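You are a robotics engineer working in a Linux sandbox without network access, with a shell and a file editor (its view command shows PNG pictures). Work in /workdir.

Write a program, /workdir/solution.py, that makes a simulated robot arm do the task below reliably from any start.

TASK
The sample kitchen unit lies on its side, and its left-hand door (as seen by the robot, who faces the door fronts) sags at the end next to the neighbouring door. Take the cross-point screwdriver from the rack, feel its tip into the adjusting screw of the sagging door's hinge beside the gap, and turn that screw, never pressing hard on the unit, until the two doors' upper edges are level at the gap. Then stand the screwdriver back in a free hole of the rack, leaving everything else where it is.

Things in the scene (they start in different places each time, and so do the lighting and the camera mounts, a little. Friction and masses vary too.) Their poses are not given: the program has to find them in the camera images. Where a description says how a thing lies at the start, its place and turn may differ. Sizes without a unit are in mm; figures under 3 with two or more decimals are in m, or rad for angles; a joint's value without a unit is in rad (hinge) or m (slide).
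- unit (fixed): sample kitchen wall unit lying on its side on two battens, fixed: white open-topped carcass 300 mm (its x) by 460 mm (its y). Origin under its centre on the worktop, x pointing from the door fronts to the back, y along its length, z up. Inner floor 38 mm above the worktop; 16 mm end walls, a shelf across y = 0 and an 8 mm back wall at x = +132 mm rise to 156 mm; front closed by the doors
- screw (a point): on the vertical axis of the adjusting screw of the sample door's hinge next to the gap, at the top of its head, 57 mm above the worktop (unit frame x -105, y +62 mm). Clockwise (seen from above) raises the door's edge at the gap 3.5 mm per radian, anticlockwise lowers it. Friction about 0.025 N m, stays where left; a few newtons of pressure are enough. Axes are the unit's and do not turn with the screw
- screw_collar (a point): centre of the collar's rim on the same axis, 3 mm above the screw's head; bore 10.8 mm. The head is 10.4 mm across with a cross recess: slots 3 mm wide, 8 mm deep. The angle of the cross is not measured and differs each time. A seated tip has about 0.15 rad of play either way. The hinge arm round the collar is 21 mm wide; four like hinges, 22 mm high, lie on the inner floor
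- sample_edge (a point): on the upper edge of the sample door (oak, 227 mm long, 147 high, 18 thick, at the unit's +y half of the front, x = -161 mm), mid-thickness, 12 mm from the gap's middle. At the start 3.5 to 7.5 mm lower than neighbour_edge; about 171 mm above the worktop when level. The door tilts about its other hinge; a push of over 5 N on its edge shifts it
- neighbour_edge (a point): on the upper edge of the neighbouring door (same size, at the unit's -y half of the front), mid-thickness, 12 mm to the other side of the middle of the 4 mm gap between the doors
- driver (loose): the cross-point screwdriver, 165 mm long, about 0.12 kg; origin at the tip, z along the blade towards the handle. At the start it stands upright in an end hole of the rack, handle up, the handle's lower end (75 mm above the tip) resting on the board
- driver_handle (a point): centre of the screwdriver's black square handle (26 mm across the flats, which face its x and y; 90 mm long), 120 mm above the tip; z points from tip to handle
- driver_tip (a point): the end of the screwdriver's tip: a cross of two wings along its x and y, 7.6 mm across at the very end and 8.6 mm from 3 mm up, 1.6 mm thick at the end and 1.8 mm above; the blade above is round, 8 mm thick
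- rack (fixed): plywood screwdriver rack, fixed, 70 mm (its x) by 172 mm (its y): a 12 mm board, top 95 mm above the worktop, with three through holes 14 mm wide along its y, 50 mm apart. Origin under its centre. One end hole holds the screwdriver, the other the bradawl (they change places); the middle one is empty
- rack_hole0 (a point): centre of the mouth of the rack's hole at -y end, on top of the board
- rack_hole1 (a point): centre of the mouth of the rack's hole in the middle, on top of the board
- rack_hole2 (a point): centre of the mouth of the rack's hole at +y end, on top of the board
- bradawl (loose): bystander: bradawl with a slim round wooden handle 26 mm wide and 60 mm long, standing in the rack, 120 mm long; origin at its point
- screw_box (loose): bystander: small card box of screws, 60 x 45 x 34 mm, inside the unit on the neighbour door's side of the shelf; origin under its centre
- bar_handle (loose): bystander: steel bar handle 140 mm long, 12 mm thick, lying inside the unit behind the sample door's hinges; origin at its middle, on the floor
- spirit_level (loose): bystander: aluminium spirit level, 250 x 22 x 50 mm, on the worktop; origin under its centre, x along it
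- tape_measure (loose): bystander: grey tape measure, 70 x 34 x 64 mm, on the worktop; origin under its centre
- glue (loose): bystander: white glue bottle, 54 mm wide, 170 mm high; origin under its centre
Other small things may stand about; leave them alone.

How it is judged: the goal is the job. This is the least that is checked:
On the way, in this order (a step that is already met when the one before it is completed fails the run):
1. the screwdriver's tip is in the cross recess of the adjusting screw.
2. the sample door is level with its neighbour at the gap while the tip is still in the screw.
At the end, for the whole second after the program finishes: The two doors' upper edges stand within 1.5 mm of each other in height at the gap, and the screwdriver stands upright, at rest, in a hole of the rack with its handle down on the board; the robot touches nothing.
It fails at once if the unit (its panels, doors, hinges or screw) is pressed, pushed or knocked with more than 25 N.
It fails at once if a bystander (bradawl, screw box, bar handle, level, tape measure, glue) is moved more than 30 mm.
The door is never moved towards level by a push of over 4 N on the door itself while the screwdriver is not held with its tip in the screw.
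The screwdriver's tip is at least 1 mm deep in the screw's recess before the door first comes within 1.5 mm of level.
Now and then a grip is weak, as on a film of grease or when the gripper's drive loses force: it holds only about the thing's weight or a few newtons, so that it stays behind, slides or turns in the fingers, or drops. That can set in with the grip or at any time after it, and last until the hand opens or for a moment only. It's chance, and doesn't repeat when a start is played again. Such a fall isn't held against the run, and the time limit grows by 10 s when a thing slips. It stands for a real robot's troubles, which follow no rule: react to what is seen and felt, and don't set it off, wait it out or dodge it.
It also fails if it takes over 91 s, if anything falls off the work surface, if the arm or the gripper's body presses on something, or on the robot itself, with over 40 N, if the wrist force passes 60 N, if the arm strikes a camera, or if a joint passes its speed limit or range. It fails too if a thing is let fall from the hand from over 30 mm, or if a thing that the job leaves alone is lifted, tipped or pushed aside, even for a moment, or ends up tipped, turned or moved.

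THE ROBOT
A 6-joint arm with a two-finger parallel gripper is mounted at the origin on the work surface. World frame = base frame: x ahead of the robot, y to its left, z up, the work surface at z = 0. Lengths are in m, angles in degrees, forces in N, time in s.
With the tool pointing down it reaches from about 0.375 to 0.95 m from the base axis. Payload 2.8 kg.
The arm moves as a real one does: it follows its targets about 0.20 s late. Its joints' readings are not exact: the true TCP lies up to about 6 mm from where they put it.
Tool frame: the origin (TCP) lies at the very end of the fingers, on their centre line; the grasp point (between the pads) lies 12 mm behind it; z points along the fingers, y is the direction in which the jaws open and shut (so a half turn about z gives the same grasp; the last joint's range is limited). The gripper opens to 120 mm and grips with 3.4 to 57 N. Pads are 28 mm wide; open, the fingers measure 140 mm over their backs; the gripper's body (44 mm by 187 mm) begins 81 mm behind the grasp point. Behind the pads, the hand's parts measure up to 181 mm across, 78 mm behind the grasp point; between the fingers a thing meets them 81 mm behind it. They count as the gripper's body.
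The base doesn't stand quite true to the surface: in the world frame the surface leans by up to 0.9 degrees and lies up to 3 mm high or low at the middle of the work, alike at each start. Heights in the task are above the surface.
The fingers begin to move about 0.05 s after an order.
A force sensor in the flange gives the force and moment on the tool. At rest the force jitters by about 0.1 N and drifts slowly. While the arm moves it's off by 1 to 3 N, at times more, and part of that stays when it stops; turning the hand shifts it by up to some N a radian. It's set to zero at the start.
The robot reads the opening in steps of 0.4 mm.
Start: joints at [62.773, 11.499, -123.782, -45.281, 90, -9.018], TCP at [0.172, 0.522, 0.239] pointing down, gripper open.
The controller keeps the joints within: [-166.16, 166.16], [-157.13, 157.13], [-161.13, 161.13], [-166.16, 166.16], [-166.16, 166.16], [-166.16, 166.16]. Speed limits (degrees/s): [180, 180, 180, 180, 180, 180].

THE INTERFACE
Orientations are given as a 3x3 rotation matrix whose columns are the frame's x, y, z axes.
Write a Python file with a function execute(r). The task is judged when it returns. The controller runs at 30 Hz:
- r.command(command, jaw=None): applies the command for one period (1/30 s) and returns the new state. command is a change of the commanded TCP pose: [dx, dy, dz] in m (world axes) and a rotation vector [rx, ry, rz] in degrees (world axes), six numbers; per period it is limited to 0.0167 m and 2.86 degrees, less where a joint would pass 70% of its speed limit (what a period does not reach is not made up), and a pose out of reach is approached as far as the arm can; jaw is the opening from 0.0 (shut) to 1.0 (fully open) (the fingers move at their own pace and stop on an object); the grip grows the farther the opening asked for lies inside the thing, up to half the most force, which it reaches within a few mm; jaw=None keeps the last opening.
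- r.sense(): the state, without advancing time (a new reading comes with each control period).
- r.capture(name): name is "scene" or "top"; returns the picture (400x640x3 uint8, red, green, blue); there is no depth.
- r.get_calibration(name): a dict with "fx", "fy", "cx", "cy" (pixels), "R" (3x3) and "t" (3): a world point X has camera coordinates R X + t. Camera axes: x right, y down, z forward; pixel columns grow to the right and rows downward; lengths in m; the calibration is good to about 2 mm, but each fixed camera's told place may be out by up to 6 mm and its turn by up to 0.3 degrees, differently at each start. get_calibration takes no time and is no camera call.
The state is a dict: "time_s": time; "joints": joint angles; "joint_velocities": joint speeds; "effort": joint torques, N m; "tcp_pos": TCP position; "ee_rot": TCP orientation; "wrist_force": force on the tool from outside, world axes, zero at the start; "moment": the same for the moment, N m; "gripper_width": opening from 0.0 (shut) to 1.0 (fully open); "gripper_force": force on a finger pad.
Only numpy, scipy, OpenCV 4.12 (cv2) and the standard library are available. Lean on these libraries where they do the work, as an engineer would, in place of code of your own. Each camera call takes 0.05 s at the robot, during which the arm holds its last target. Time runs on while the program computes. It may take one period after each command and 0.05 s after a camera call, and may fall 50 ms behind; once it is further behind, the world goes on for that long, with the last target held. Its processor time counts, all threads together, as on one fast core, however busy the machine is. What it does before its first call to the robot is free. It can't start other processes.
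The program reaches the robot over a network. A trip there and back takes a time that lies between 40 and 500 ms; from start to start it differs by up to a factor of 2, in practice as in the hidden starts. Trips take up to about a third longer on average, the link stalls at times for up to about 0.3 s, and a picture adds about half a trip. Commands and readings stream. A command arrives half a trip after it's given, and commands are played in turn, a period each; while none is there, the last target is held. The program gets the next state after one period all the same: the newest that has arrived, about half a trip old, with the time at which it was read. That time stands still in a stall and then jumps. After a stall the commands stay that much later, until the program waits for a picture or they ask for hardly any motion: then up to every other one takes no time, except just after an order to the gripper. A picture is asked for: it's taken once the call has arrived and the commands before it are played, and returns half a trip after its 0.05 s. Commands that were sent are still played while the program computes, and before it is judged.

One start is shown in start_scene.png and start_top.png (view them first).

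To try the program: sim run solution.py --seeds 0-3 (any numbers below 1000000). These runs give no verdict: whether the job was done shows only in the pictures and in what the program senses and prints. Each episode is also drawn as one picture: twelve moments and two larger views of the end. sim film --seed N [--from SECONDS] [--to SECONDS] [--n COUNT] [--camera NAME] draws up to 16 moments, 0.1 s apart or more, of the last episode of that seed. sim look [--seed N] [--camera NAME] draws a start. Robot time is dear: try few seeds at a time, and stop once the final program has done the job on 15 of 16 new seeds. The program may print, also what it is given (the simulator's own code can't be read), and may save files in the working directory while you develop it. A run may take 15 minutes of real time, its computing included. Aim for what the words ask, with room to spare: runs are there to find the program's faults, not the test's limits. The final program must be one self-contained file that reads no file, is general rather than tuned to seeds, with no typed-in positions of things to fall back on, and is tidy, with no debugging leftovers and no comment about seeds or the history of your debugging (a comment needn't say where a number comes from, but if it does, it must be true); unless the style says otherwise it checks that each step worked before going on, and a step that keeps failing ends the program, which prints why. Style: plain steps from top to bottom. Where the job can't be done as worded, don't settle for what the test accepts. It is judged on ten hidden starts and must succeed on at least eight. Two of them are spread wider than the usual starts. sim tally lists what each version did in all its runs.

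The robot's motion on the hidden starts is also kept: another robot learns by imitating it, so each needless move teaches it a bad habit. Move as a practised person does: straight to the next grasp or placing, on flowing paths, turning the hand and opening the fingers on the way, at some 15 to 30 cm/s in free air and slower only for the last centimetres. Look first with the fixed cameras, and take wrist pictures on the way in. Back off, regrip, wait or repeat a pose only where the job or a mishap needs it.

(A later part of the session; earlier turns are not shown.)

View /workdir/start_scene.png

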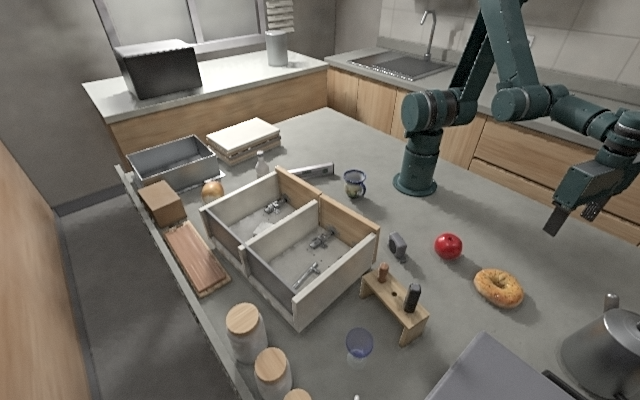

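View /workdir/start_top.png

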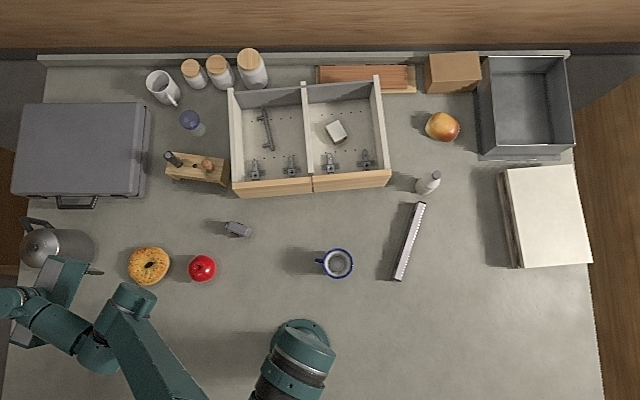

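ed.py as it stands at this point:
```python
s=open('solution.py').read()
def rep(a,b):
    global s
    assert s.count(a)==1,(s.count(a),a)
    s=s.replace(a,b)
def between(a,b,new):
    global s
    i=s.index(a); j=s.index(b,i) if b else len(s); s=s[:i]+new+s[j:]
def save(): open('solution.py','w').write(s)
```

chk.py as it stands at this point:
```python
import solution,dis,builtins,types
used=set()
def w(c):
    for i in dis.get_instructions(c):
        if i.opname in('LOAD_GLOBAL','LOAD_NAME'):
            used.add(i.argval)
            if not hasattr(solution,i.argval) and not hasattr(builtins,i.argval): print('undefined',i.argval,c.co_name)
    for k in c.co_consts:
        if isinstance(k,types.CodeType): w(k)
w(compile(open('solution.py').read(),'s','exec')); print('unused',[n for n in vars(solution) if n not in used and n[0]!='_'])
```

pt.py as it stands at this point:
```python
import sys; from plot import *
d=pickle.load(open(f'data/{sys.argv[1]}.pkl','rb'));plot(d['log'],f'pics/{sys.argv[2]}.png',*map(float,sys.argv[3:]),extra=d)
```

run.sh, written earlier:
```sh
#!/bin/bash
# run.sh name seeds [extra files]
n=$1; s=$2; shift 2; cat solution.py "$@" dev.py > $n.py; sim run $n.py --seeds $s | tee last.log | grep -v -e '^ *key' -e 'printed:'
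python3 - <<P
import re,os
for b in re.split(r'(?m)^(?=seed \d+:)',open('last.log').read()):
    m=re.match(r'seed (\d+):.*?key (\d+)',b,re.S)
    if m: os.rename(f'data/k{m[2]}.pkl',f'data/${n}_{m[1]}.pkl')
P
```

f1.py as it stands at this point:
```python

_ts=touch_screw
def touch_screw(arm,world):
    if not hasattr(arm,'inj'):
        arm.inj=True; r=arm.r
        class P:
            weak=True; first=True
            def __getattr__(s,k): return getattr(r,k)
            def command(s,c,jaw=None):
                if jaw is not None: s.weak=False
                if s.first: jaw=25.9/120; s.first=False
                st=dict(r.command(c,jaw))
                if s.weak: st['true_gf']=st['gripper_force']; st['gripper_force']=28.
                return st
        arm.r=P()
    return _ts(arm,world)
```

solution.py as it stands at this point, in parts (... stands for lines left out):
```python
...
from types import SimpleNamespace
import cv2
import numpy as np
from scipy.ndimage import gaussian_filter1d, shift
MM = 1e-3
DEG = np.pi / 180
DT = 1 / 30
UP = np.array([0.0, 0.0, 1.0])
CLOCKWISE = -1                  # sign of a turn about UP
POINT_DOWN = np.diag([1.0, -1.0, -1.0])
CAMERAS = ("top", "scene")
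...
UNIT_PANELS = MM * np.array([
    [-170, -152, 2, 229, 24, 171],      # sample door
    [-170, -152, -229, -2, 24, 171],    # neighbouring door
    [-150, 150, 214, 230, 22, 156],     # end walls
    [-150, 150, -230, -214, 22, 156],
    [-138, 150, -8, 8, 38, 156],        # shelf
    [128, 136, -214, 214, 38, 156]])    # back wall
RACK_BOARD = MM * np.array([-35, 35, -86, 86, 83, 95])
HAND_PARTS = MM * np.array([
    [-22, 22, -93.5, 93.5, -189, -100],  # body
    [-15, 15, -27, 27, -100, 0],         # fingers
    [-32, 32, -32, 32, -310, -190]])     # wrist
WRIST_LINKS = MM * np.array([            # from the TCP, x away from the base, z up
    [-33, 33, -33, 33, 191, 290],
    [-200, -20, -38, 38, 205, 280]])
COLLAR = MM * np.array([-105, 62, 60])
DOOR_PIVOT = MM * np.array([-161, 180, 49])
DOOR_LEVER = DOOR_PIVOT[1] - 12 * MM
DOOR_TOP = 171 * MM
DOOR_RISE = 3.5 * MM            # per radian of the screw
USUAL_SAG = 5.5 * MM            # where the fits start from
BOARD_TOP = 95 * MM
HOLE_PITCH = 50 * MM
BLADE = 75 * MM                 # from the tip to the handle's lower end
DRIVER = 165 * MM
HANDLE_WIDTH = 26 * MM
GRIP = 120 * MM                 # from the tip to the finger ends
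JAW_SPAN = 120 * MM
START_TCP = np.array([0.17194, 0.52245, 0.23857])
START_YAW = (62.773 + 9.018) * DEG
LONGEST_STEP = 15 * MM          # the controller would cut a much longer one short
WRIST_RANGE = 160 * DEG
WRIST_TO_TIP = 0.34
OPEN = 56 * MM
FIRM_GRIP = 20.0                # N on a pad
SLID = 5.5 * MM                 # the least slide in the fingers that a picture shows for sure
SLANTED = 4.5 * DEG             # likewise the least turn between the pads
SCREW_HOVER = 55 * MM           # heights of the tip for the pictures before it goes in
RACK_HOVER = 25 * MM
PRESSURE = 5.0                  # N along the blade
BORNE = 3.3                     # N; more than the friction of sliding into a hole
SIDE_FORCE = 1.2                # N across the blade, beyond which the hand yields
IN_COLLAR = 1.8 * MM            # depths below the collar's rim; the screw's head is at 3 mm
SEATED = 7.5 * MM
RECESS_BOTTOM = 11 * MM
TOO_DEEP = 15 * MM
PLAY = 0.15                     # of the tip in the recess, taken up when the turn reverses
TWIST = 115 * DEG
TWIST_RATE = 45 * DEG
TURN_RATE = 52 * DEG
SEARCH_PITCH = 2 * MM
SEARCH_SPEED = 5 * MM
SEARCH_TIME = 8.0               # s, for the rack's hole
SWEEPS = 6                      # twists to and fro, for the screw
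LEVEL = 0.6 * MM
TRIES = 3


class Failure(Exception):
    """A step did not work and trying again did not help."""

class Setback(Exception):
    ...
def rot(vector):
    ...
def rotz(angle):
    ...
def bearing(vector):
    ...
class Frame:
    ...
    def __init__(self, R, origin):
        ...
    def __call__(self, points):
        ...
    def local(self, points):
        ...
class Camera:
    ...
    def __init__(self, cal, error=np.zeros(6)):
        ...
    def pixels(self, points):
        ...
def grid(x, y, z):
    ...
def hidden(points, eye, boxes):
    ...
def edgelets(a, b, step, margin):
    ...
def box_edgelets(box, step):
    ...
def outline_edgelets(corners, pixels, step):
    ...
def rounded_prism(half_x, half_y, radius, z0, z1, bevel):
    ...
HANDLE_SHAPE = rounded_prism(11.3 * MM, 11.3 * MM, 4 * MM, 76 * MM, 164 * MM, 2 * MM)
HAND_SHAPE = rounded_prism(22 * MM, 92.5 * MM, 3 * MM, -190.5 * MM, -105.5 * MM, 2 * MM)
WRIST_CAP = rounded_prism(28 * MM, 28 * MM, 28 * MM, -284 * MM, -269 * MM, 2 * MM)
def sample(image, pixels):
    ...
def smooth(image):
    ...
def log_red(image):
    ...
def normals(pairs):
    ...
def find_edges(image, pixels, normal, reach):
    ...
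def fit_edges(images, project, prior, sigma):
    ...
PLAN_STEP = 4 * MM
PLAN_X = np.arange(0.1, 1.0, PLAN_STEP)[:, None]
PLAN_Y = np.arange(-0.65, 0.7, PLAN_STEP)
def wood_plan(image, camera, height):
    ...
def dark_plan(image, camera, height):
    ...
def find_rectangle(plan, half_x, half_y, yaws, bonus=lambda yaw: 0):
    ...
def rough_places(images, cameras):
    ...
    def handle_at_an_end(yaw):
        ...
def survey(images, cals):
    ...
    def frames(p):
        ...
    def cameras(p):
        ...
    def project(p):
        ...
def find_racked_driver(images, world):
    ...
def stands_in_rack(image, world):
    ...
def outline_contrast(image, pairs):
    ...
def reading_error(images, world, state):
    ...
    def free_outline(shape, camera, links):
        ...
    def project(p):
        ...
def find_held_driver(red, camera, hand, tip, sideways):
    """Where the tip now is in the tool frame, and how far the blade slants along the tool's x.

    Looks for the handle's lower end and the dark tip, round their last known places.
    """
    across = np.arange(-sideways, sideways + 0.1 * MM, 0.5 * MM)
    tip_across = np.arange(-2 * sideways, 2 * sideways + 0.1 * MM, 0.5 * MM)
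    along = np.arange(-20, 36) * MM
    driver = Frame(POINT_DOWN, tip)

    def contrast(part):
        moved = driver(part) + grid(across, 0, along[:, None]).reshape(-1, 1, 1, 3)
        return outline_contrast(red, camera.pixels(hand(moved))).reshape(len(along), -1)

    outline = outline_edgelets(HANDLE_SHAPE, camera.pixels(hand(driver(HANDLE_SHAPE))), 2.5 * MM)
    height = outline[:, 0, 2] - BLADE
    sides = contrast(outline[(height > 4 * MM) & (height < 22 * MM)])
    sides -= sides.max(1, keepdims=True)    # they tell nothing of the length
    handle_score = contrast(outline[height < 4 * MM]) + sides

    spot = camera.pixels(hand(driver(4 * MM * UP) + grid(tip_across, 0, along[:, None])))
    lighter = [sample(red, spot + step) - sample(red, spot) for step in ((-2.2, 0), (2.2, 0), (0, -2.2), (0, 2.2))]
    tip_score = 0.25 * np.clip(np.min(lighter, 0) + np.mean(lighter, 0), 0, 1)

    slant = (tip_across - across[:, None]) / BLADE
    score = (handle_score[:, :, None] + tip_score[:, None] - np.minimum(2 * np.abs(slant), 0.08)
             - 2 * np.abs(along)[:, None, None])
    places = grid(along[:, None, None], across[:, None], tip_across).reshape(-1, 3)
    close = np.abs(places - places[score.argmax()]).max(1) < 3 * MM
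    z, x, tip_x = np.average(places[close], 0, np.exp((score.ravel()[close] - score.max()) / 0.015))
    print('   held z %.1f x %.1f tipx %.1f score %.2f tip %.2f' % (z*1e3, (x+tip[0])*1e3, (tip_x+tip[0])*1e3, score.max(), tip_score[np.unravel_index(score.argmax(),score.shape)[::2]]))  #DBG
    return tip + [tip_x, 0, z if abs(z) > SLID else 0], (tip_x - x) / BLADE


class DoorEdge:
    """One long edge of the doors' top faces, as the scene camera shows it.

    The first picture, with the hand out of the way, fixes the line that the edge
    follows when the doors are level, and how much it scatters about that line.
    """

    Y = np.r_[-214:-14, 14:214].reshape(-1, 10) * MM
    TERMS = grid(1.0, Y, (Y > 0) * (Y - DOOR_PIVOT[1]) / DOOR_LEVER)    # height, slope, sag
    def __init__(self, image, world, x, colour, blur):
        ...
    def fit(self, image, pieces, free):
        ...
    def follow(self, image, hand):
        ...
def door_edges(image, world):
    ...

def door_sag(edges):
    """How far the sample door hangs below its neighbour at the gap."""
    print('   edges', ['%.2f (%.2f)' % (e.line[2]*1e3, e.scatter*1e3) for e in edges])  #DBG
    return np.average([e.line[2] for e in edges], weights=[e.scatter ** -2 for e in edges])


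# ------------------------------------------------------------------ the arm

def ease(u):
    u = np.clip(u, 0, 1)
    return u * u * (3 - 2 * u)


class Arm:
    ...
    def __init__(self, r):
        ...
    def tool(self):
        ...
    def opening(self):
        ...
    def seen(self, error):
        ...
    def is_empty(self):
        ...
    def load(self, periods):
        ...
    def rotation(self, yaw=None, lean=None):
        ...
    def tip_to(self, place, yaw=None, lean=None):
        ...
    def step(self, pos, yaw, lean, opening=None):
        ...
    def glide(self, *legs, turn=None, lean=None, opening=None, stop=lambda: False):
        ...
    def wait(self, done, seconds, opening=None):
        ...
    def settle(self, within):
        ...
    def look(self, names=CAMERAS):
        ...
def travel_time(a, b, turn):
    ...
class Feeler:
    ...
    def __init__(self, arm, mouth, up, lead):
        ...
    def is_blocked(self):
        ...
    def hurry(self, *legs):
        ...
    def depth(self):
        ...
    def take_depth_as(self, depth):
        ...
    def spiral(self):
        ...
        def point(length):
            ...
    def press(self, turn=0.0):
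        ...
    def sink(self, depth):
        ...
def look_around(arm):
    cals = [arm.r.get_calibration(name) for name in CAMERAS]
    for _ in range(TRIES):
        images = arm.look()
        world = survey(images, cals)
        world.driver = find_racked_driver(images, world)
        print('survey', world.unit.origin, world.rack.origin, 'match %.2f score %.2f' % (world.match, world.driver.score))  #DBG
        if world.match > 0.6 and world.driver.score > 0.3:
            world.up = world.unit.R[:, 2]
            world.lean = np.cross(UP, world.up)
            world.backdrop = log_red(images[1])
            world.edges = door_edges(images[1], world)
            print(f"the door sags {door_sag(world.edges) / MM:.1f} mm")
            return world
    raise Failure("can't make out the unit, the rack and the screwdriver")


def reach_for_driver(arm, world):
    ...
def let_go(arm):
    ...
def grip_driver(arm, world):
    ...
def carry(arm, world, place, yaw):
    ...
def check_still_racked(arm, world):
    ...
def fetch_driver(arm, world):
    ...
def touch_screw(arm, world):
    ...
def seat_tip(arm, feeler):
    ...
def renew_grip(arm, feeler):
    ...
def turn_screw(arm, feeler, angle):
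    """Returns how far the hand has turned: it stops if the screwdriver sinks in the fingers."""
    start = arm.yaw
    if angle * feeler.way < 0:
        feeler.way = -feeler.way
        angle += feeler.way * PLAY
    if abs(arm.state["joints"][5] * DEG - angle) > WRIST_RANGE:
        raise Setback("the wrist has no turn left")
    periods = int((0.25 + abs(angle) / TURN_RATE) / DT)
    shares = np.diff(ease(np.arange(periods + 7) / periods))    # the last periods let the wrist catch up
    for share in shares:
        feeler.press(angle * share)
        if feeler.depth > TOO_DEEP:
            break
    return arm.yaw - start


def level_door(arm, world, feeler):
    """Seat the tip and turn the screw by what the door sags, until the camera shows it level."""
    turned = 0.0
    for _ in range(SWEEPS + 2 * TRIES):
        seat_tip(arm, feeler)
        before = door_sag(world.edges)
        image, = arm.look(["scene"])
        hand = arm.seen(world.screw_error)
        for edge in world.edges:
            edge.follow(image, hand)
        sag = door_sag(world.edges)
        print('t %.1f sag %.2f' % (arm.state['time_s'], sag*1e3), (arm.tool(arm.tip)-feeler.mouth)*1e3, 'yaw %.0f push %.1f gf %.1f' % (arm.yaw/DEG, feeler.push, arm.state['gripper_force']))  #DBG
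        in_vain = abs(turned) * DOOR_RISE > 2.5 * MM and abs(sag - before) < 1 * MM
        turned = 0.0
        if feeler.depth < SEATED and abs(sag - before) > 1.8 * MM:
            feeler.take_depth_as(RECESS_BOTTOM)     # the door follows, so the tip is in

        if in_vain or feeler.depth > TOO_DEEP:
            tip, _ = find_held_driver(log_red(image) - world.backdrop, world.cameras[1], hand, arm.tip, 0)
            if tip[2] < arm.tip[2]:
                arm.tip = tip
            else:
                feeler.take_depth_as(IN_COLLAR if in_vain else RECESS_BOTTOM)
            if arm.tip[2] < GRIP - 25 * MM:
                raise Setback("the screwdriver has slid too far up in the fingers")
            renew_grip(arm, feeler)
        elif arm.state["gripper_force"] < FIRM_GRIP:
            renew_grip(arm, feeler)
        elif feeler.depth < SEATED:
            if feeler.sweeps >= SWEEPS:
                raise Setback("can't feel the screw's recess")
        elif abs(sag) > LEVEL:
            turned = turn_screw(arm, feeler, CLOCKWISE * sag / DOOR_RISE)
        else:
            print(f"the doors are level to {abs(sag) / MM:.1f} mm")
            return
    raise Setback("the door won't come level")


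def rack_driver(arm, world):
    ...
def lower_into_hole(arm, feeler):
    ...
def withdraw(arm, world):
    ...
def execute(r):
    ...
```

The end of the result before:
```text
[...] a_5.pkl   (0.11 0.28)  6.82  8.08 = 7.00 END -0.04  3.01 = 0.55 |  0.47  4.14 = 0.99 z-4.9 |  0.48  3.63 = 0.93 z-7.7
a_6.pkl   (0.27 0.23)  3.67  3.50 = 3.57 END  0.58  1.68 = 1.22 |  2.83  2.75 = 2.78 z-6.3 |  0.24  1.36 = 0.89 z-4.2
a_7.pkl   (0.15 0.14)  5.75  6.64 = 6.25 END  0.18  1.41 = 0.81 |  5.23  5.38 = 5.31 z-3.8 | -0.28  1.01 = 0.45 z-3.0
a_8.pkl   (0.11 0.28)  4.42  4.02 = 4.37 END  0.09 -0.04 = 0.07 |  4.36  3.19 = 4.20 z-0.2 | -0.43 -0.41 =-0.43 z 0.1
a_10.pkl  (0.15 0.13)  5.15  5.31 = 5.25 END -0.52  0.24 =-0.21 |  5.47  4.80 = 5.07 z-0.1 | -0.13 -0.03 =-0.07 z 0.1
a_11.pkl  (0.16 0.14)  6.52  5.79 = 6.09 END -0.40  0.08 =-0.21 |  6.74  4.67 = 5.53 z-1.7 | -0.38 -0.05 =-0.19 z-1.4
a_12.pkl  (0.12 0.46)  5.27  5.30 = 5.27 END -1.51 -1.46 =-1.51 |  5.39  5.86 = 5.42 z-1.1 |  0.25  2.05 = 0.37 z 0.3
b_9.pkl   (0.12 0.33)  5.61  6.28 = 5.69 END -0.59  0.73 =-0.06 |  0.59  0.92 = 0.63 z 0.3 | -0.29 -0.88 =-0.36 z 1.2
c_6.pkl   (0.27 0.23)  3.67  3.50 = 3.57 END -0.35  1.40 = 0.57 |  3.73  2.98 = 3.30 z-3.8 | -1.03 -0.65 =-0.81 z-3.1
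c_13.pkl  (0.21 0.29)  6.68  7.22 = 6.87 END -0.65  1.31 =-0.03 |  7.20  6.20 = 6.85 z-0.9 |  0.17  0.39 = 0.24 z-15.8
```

```bash
cd /workdir; python3 - <<'E'
from ed import *
rep("np.minimum(2 * np.abs(slant), 0.08)","np.minimum(3 * np.abs(slant), 0.12)")
between("class DoorEdge","# ------------------------------------------------------------------ the arm",'''class DoorGauge:
    """Keeps track of how far the sample door hangs below its neighbour at the gap.

    It follows the line between the doors' inner faces and their brighter top faces
    in the scene camera. The first picture, with the hand out of the way, also fixes
    where that line runs when the doors are level, and how cleanly it shows.
    """

    def __init__(self, image, world):
        self.unit, self.camera = world.unit, world.cameras[1]
        self.pieces = np.r_[-214:-14, 14:214].reshape(-1, 10) * MM
        self.line = np.array([0, 0, USUAL_SAG])     # height, slope, sag
        scatter = self.fit(image, self.pieces, free=slice(0, 3))
        self.trust = 1 / (1 + (scatter / (0.17 * MM)) ** 2)
        self.sag = self.line[2]

    def fit(self, image, y, free):
        step = 0.25 * MM
        rise = np.arange(-56, 57) * step
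        terms = grid(1.0, y, (y > 0) * (y - DOOR_PIVOT[1]) / DOOR_LEVER)
        A = terms.mean(1)[:, free]
        grey = cv2.cvtColor(image.astype(np.float32), cv2.COLOR_RGB2GRAY)
        for _ in range(4):
            z = DOOR_TOP + (terms @ self.line).reshape(-1, 1) + rise
            strip = sample(grey, self.camera.pixels(self.unit(grid(DOOR_INSIDE, y.reshape(-1, 1), z))))
            slope = gaussian_filter1d(strip.reshape(*y.shape, -1).mean(1), 2 * MM / step, order=1)
            slope *= np.abs(rise) < 7 * MM
            peak = slope.max(1) + 1e-6
            crest = np.maximum(slope - 0.6 * peak[:, None], 0)
            seen = crest @ rise / (crest.sum(1) + 1e-9)
            w = clarity = np.minimum(peak / np.median(peak), 1)
            for _ in range(8):
                change = np.linalg.lstsq(A * w[:, None], seen * w, rcond=None)[0]
                w = clarity / np.hypot(1, (seen - A @ change) / (0.6 * MM))
            self.line[free] += change
        return np.median(np.abs(seen - A @ change))

    def update(self, image, hand, turned):
        """Weigh a new picture against the turn made since the last. Returns how far the door moved."""
        middles = hand.local(self.unit(grid(DOOR_INSIDE, self.pieces.mean(1), DOOR_TOP)))
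        in_view = ~hidden(middles, hand.local(self.camera.eye), HAND_PARTS + np.tile([-8, 8], 3) * MM)
        self.line[2] /= 2
        self.fit(image, self.pieces[in_view], free=slice(2, 3))
        before, expected = self.sag, self.sag - CLOCKWISE * turned * DOOR_RISE
        surprise = self.line[2] - expected
        print('   seen %.2f expected %.2f trust %.2f' % (self.line[2]*1e3, expected*1e3, self.trust))  #DBG
        self.sag = expected + surprise * np.interp(abs(surprise), [1.2 * MM, 2.2 * MM], [self.trust, 1])
        return abs(self.sag - before)


''')
rep("DOOR_TOP = 171 * MM\n","DOOR_TOP = 171 * MM\nDOOR_INSIDE = -152 * MM\n")
rep('''            world.edges = door_edges(images[1], world)
            print(f"the door sags {door_sag(world.edges) / MM:.1f} mm")''','''            world.door = DoorGauge(images[1], world)
            print(f"the door sags {world.door.sag / MM:.1f} mm")''')
rep("        before = door_sag(world.edges)\n","")
rep('''        for edge in world.edges:
            edge.follow(image, hand)
        sag = door_sag(world.edges)
''','''        moved = world.door.update(image, hand, turned)
        sag = world.door.sag
''')
rep("abs(sag - before) < 1 * MM","moved < 1 * MM"); rep("abs(sag - before) > 1.8 * MM","moved > 1.8 * MM")
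rep('''"""Returns how far the hand has turned:''','''"""Returns how far the screw should have turned:''')
rep("        angle += feeler.way * PLAY\n","        angle += feeler.way * PLAY\n        start += feeler.way * PLAY\n")
rep("LEVEL = 0.6","LEVEL = 0.5")
save()
E
sed -i 's/jaw=25.9\/120/jaw=26.1\/120/' f1.py
python3 chk.py; ./run.sh f4t 14 f4.py;  ./run.sh f1t 13 f1.py; ./run.sh f3t 15-17 f3.py
```

```text
undefined _X touch_screw
unused ['execute']
seed 14: ran (35.7 s, 0.74 s of it while the program computed)
  peaks (forces smoothed over 0.04 s; joint_speed as a share of its limit): {'wrist_N': 13.44, 'joint_speed': 0.39}
    survey [ 0.67 -0.06 -0.  ] [0.5  0.27 0.  ] match 0.89 score 0.59
    the door sags 5.2 mm
       hand [-0.92  5.32  2.32 -1.45] 0.81
    grip t 5.7 width 26.2 force 27.8
       hand [1.65 6.12 0.75 1.84] 0.78
       held z 10.2 x -1.3 tipx -1.2 score 0.14 tip 0.03
    touch t 11.1 [ 1.27 -0.34  2.74]
    drop t 13.2 [ 0.04 -1.22 -4.68] yaw -76 way -1 searched 8.5
       seen 5.50 expected 5.24 trust 0.71
    t 14.3 sag 5.42 [-0.24 -1.23 -4.9 ] yaw 23 push 11.1 gf 28.2
       seen 8.37 expected 5.42 trust 0.71
    t 17.2 sag 8.37 [-1.13 -0.97 -6.75] yaw 137 push 11.9 gf 28.5
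       seen 8.12 expected 7.80 trust 0.71
    t 18.1 sag 8.03 [  0.42  -2.11 -16.37] yaw 119 push 0.9 gf 28.5
       held z -3.8 x -1.2 tipx -1.2 score 0.16 tip 0.05
    the grip is weak: taking a new one
       seen 7.62 expected 8.03 trust 0.71
    t 19.1 sag 7.74 [  2.81  -3.76 -10.21] yaw 119 push 1.3 gf 28.2
       seen 0.01 expected 0.00 trust 0.71
    t 22.2 sag 0.01 [  1.48  -1.88 -10.38] yaw -7 push 6.7 gf 28.3
    the doors are level to 0.0 mm
       held z 0.4 x -1.7 tipx -0.7 score 0.48 tip 0.12
    set down t 32.6 [ -3.12  -0.88 -74.06] searched 15.2 [-3.   -0.57  7.8  -0.19  0.77  0.03]
    stands 0.30
    done
seed 14 drawn, picture: /workdir/pics/film_44_14.png
1 run
seed 13: ran (18.97 s, 0.77 s of it while the program computed)
  peaks (forces smoothed over 0.04 s; joint_speed as a share of its limit): {'wrist_N': 39.75, 'joint_speed': 0.39}
    survey [ 0.66 -0.14 -0.  ] [0.5  0.25 0.  ] match 0.89 score 0.68
    the door sags 6.7 mm
       hand [ 2.41  4.5   0.37 -3.71] 0.84
    grip t 6.0 width 25.8 force 28.3
       hand [1.9  2.86 1.19 0.92] 0.86
       held z 0.1 x -2.4 tipx -2.4 score 0.41 tip 0.12
    touch t 10.6 [13.95 -3.37 35.08]
    drop t 10.8 [14.18 -2.99 -1.77] yaw -5 way -1 searched 0.5
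    drop t 14.5 [-1.    2.16 -7.91] yaw -103 way -1 searched 11.5
       seen 7.01 expected 6.68 trust 0.40
    t 14.8 sag 6.81 [-1.49  2.36 -8.98] yaw 28 push 1.2 gf 28.0
       seen 6.87 expected 0.98 trust 0.40
    t 16.9 sag 6.87 [ -1.04   5.86 -16.07] yaw -67 push 1.9 gf 28.0
       held z -0.1 x -2.4 tipx -2.4 score 0.00 tip 0.00
    the grip is weak: taking a new one
    stopped: the screwdriver has fallen from the hand
seed 13 drawn, picture: /workdir/pics/film_45_13.png
1 run
seed 15: ran (40.91 s, 0.78 s of it while the program computed)
  peaks (forces smoothed over 0.04 s; joint_speed as a share of its limit): {'wrist_N': 12.47, 'joint_speed': 0.49}
    survey [ 0.62  0.03 -0.  ] [0.42 0.39 0.  ] match 0.87 score 0.65
    the door sags 5.0 mm
       hand [ 0.28  2.36 -0.62  3.58] 0.88
    grip t 5.5 width 26.2 force 28.2
       hand [1.82 0.98 0.36 3.56] 0.77
       held z 1.4 x 0.0 tipx 0.0 score 0.31 tip 0.00
    touch t 11.4 [ 1.06 -0.27  1.06]
    drop t 13.8 [ 1.27  0.22 -6.59] yaw -63 way -1 searched 7.0
       seen 1.30 expected 4.99 trust 0.54
    t 15.2 sag 1.30 [ 2.48 -0.71 -6.59] yaw 18 push 7.0 gf 28.4
       seen -1.84 expected -0.00 trust 0.54
    t 16.3 sag -1.54 [  2.43  -1.63 -11.04] yaw -3 push 7.9 gf 28.5
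       seen 0.88 expected 0.00 trust 0.54
    t 17.6 sag 0.48 [  2.54   0.21 -10.99] yaw 31 push 5.3 gf 28.5
    the doors are level to 0.5 mm
    touch sag 1.63 [np.float64(3.747348779753419), np.float64(2.1145103632263282)]
       held z -1.7 x -1.0 tipx -0.9 score 0.57 tip 0.21
    set down t 37.8 [  0.35   0.94 -75.34] searched 0.0 [-0.94 -1.29  7.3  -0.23  0.45  0.01]
    stands 0.26
    done
seed 16: ran (38.6 s, 0.82 s of it while the program computed)
  peaks (forces smoothed over 0.04 s; joint_speed as a share of its limit): {'wrist_N': 11.28, 'joint_speed': 0.37}
    survey [ 0.57 -0.13 -0.  ] [ 0.49  0.34 -0.  ] match 0.90 score 0.61
    the door sags 4.8 mm
       hand [ 0.25  2.46 -0.68 -3.37] 0.85
    grip t 5.5 width 25.8 force 28.3
       hand [ 1.26  0.95 -0.3   1.8 ] 0.77
       held z -1.4 x -0.9 tipx -0.9 score 0.44 tip 0.07
    touch t 12.1 [ 1.27 -0.5  -2.52]
    drop t 14.2 [-0.56 -0.65 -7.66] yaw -57 way -1 searched 0.0
       seen 4.90 expected 4.79 trust 0.71
    t 14.5 sag 4.87 [-0.58 -0.58 -9.04] yaw 74 push 0.6 gf 28.3
       seen 0.42 expected -0.00 trust 0.71
    t 16.7 sag 0.30 [ -0.5   -0.64 -10.23] yaw -6 push 7.8 gf 28.4
    the doors are level to 0.3 mm
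    touch sag -0.30 [np.float64(1.4193512157199695), np.float64(1.7193486093946064)]
       held z -2.6 x 3.1 tipx 3.1 score 0.55 tip 0.22
    set down t 35.6 [  0.31   0.79 -74.6 ] searched 0.0 [-3.06 -0.91  6.54 -0.21  0.63  0.01]
    stands 0.26
    done
seed 17: ran (36.53 s, 0.81 s of it while the program computed)
  peaks (forces smoothed over 0.04 s; joint_speed as a share of its limit): {'wrist_N': 15.0, 'joint_speed': 0.38}
    survey [ 0.59 -0.12 -0.  ] [ 0.59  0.26 -0.  ] match 0.91 score 0.60
    the door sags 6.6 mm
       hand [ 1.65  5.65 -0.27 -3.26] 0.82
    grip t 5.9 width 26.2 force 28.2
       hand [3.33 4.76 0.41 2.84] 0.89
       held z 2.5 x -1.4 tipx -1.5 score 0.56 tip 0.13
    touch t 12.0 [ 0.44 -0.78 -0.67]
    drop t 13.6 [-2.06 -0.88 -7.76] yaw -42 way -1 searched 4.7
       seen 6.17 expected 6.60 trust 0.35
    t 13.9 sag 6.45 [-0.36 -1.59 -8.35] yaw 91 push 0.4 gf 28.9
       seen 0.04 expected 0.00 trust 0.35
    t 16.6 sag 0.02 [-1.05 -0.98 -8.22] yaw -15 push 0.8 gf 28.4
    the doors are level to 0.0 mm
    touch sag -0.41 [np.float64(-1.0931873532923353), np.float64(-0.6857384536634265)]
       held z 1.3 x 2.4 tipx 2.5 score 0.44 tip 0.15
    set down t 33.6 [ -0.1    0.64 -72.95] searched 0.0 [-5.01 -2.21  8.99 -0.36  1.43  0.02]
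    stands 0.19
    done
seed 15 drawn, picture: /workdir/pics/film_48_15.png
seed 16 drawn, picture: /workdir/pics/film_48_16.png
seed 17 drawn, picture: /workdir/pics/film_48_17.png
3 run
```

```bash
cd /workdir; for s in 15 16 17; do cp data/f3t_$s.pkl keep/d_$s.pkl; done; cp data/f4t_14.pkl keep/d_14.pkl; cat > t23.py <<'E'
from solution import *; import pickle,sys
d=pickle.load(open(sys.argv[1],'rb')); q=d['pics'][0]; w=survey([q['top'],q['scene']],d['cals']); T=[];C=[]; print(w.unit.R[:,2],w.unit.origin,w.rack.origin); print('END',DoorGauge(d['pics'][-1]['scene'],w).line, DoorGauge(q['scene'],w).line)
for q in [q]+[q for q in d['pics'] if q['tag']=='level_door']+d['pics'][-1:]:
    yy,zz=np.meshgrid(np.arange(-.24,.24,.0004),np.arange(.2,.14,-.0002)); t=sample(q['scene'],w.cameras[1].pixels(w.unit(grid(-.152,yy,zz))))[:300,:,::-1].copy(); t[150,::8]=(0,0,255)
    x,y=w.cameras[1].pixels(w.unit([-.152,.08,.171])).astype(int); T.append(np.hstack([t,cv2.resize(q['scene'][y-30:y+30,x-50:x+50,::-1],None,fx=5,fy=5,interpolation=0)]))
print(np.diff(w.cameras[1].pixels(w.unit([[-.152,0,.171],[-.152,.2,.171]])),axis=0))
cv2.imwrite('pics/h.png',np.vstack(T))
E
python3 t23.py keep/d_15.pkl; python3 pt.py f3t_15 p 10 19
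```

View /workdir/pics/h.png

View /workdir/pics/p.png

```text
[ 0.01201432 -0.00119746  0.99992711] [ 0.62483296  0.02749132 -0.00243763] [0.41740678 0.38764136 0.00048593]
END [-0.00044573  0.0024969   0.00164021] [-0.00045438  0.00266884  0.00499248]
[[48.37035309 40.67610183]]
```

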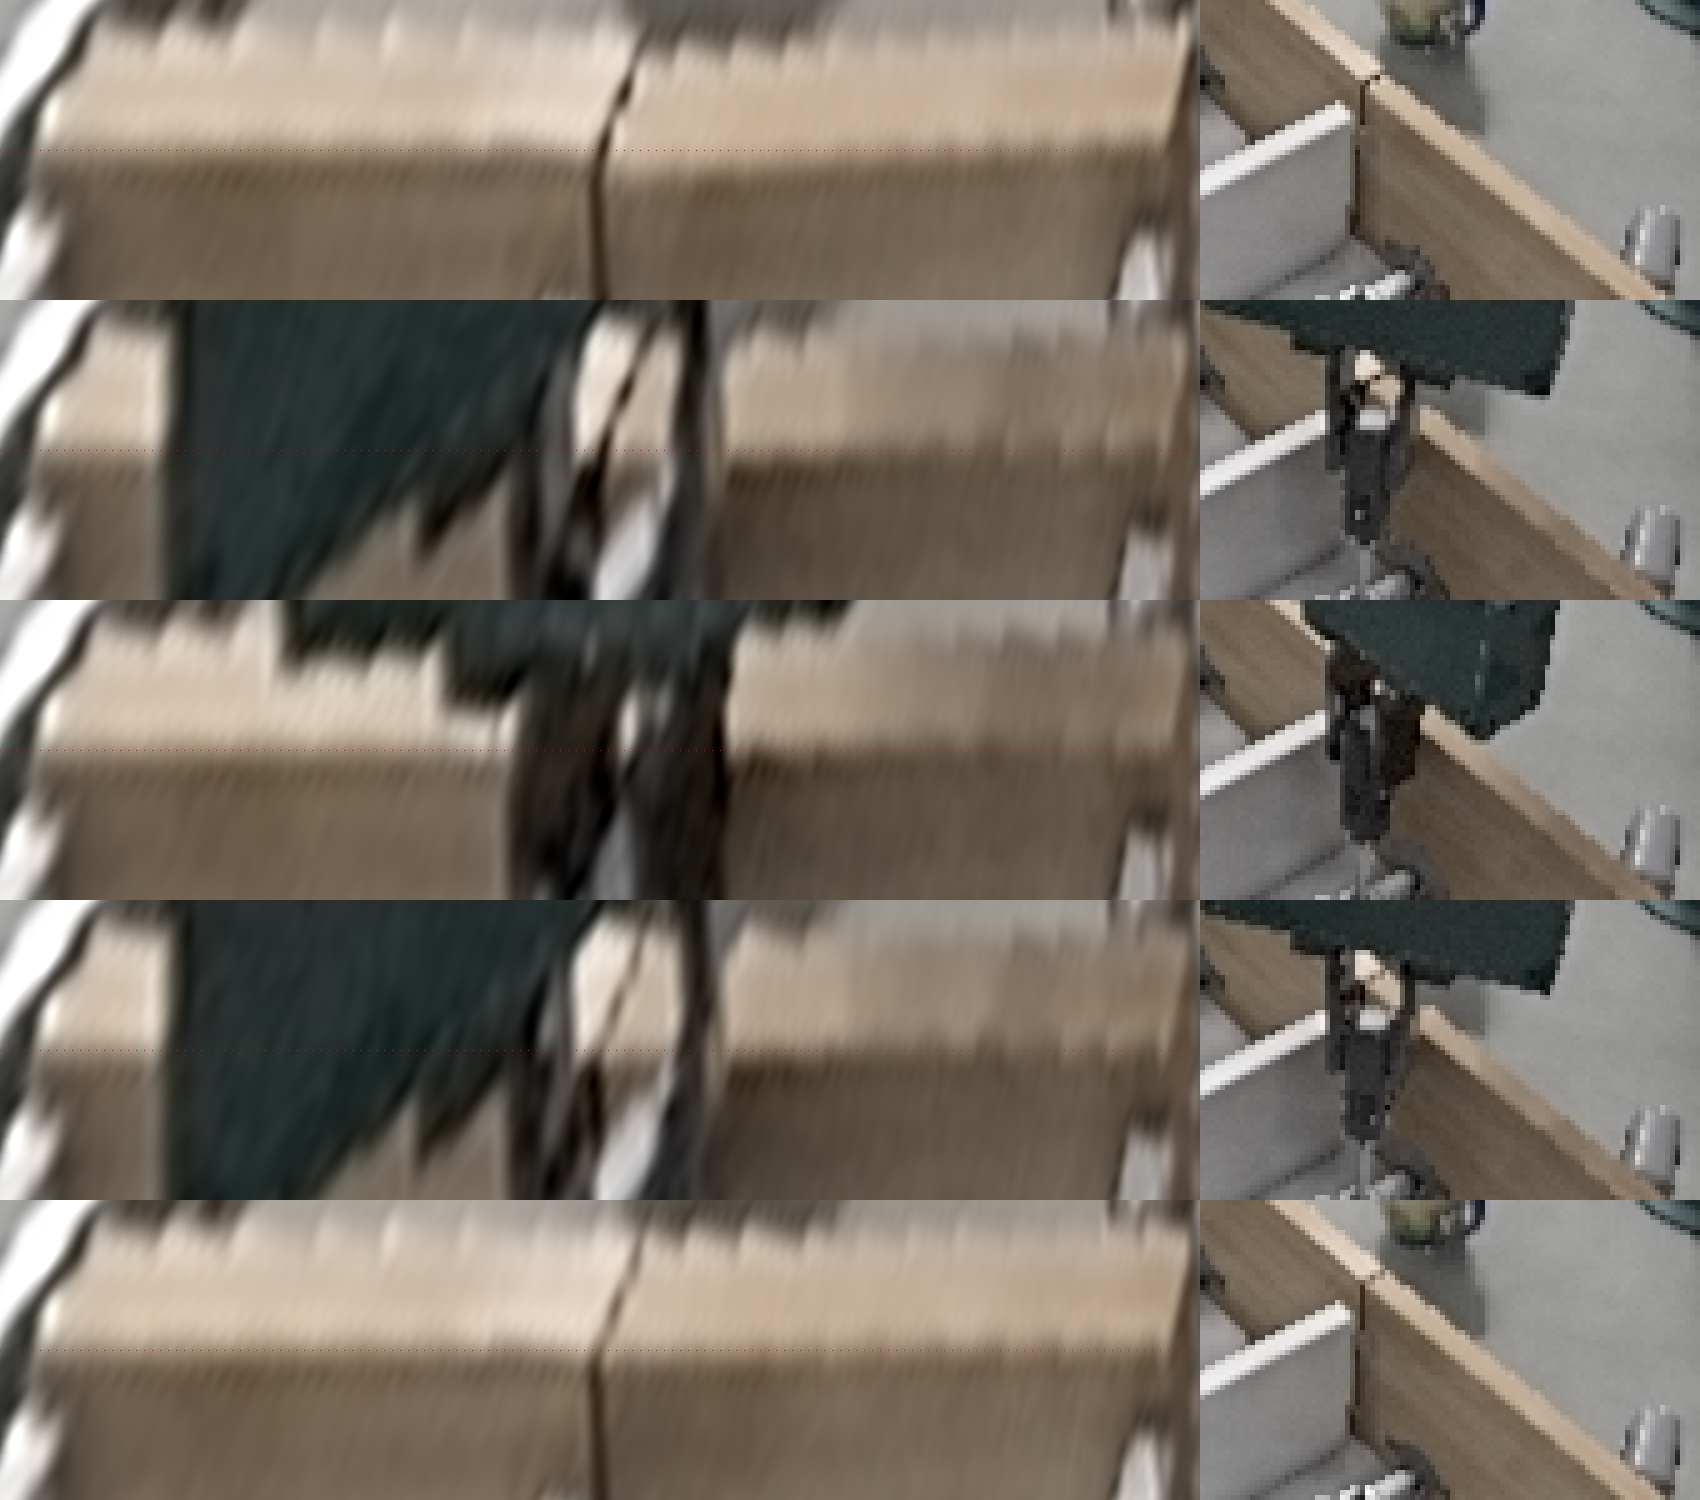

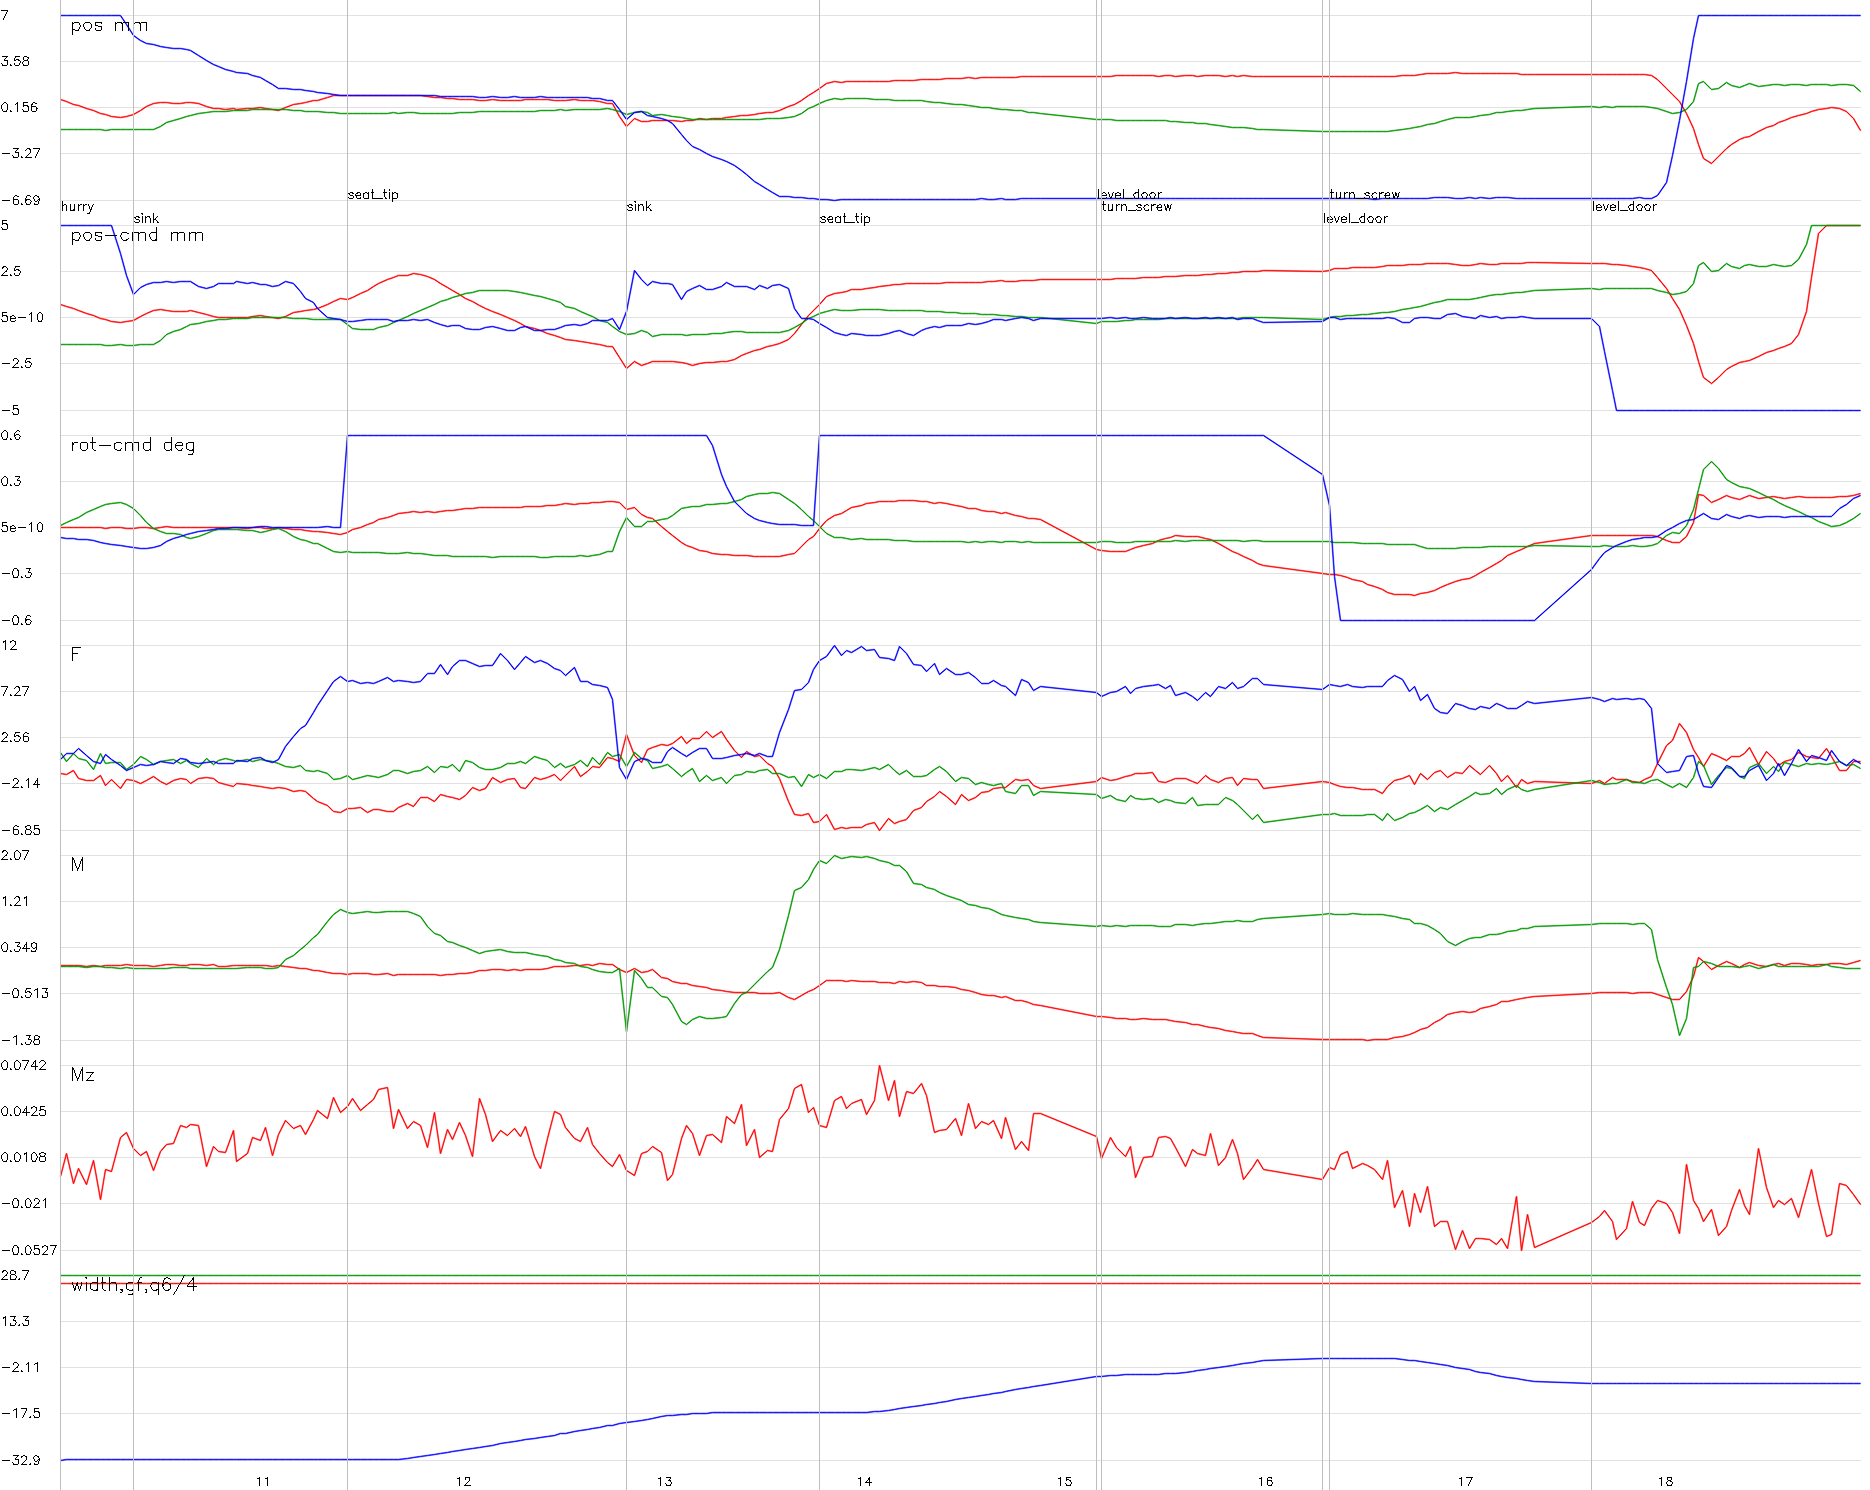

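```bash
cd /workdir; cat > t24.py <<'E'
import solution as S; from solution import *; import pickle,sys
S.print=lambda *a:None; np.set_printoptions(precision=2,suppress=True); E=[]
for f in sys.argv[1:]:
  d=pickle.load(open(f,'rb')); q=d['pics'][0]; w=survey([q['top'],q['scene']],d['cals']); s0=DoorGauge(q['scene'],w).sag; s1=DoorGauge(d['pics'][-1]['scene'],w).sag
  t0=[q for q in d['pics'] if q['tag'] in('seat_tip','touch_screw')][-1]['s']['time_s']; t1=[q for q in d['pics'] if q['tag']=='level_door'][-1]['s']['time_s']
  M=[l for l in d['log'] if t0<=l['time_s']<=t1]; fz=np.array([l['wrist_force'][2] for l in M]); fz-=np.median(fz[:25]); dep=np.array([(d['c']-l['tcp_pos']-l['ee_rot']@d['tip'])[2] for l in M]); yaw=np.unwrap([bearing(l['ee_rot'][:,0]) for l in M])
  i=np.argmax(dep>dep[-1]-.004); j=np.nonzero(fz[:i]>3.3)[0][-1]; way=np.sign(yaw[j+2]-yaw[j-2]); o=[]
  for play in(.2,.25,.3,.35):
    c=c0=yaw[j]+way*play/2
    for y in yaw[j:]: c=np.clip(c,y-play/2,y+play/2)
    o.append((s1-(s0+(c-c0)*DOOR_RISE))*1e3)
  print(f,'%.2f %.2f'%(s0*1e3,s1*1e3),way,np.array(o)); E.append(o)
print(np.mean(E,0),np.std(E,0))
E
python3 t24.py keep/a_{1,2,3,4,6,7,8,10,11}.pkl keep/b_9.pkl keep/c_{6,13}.pkl keep/d_{15,16,17}.pkl
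```

```text
keep/a_1.pkl 5.65 0.53 1.0 [0.15 0.15 0.15 0.15]
keep/a_2.pkl 5.63 -0.53 -1.0 [ 0.15 -0.03 -0.2  -0.38]
keep/a_3.pkl 6.50 -0.20 -1.0 [ 0.23  0.06 -0.12 -0.29]
keep/a_4.pkl 4.75 0.39 -1.0 [0.17 0.17 0.17 0.17]
keep/a_6.pkl 3.67 0.58 1.0 [-0.72 -0.72 -0.72 -0.72]
keep/a_7.pkl 5.75 0.18 -1.0 [0.77 0.59 0.42 0.24]
keep/a_8.pkl 4.42 0.09 -1.0 [ 0.39  0.21  0.04 -0.14]
keep/a_10.pkl 5.15 -0.52 -1.0 [0.57 0.39 0.22 0.04]
keep/a_11.pkl 6.52 -0.40 -1.0 [ 0.35  0.18  0.   -0.17]
keep/b_9.pkl 5.61 -0.59 -1.0 [ 0.36  0.18  0.01 -0.17]
keep/c_6.pkl 3.67 -0.35 -1.0 [ 0.06 -0.12 -0.29 -0.47]
keep/c_13.pkl 6.68 -0.65 -1.0 [0.54 0.36 0.19 0.01]
keep/d_15.pkl 4.99 1.64 -1.0 [0.04 0.04 0.04 0.04]
keep/d_16.pkl 4.79 -0.06 -1.0 [0.6  0.43 0.25 0.08]
keep/d_17.pkl 6.60 -0.91 -1.0 [-0.84 -1.01 -1.19 -1.36]
[ 0.19  0.06 -0.07 -0.2 ] [0.43 0.41 0.4  0.4 ]
```

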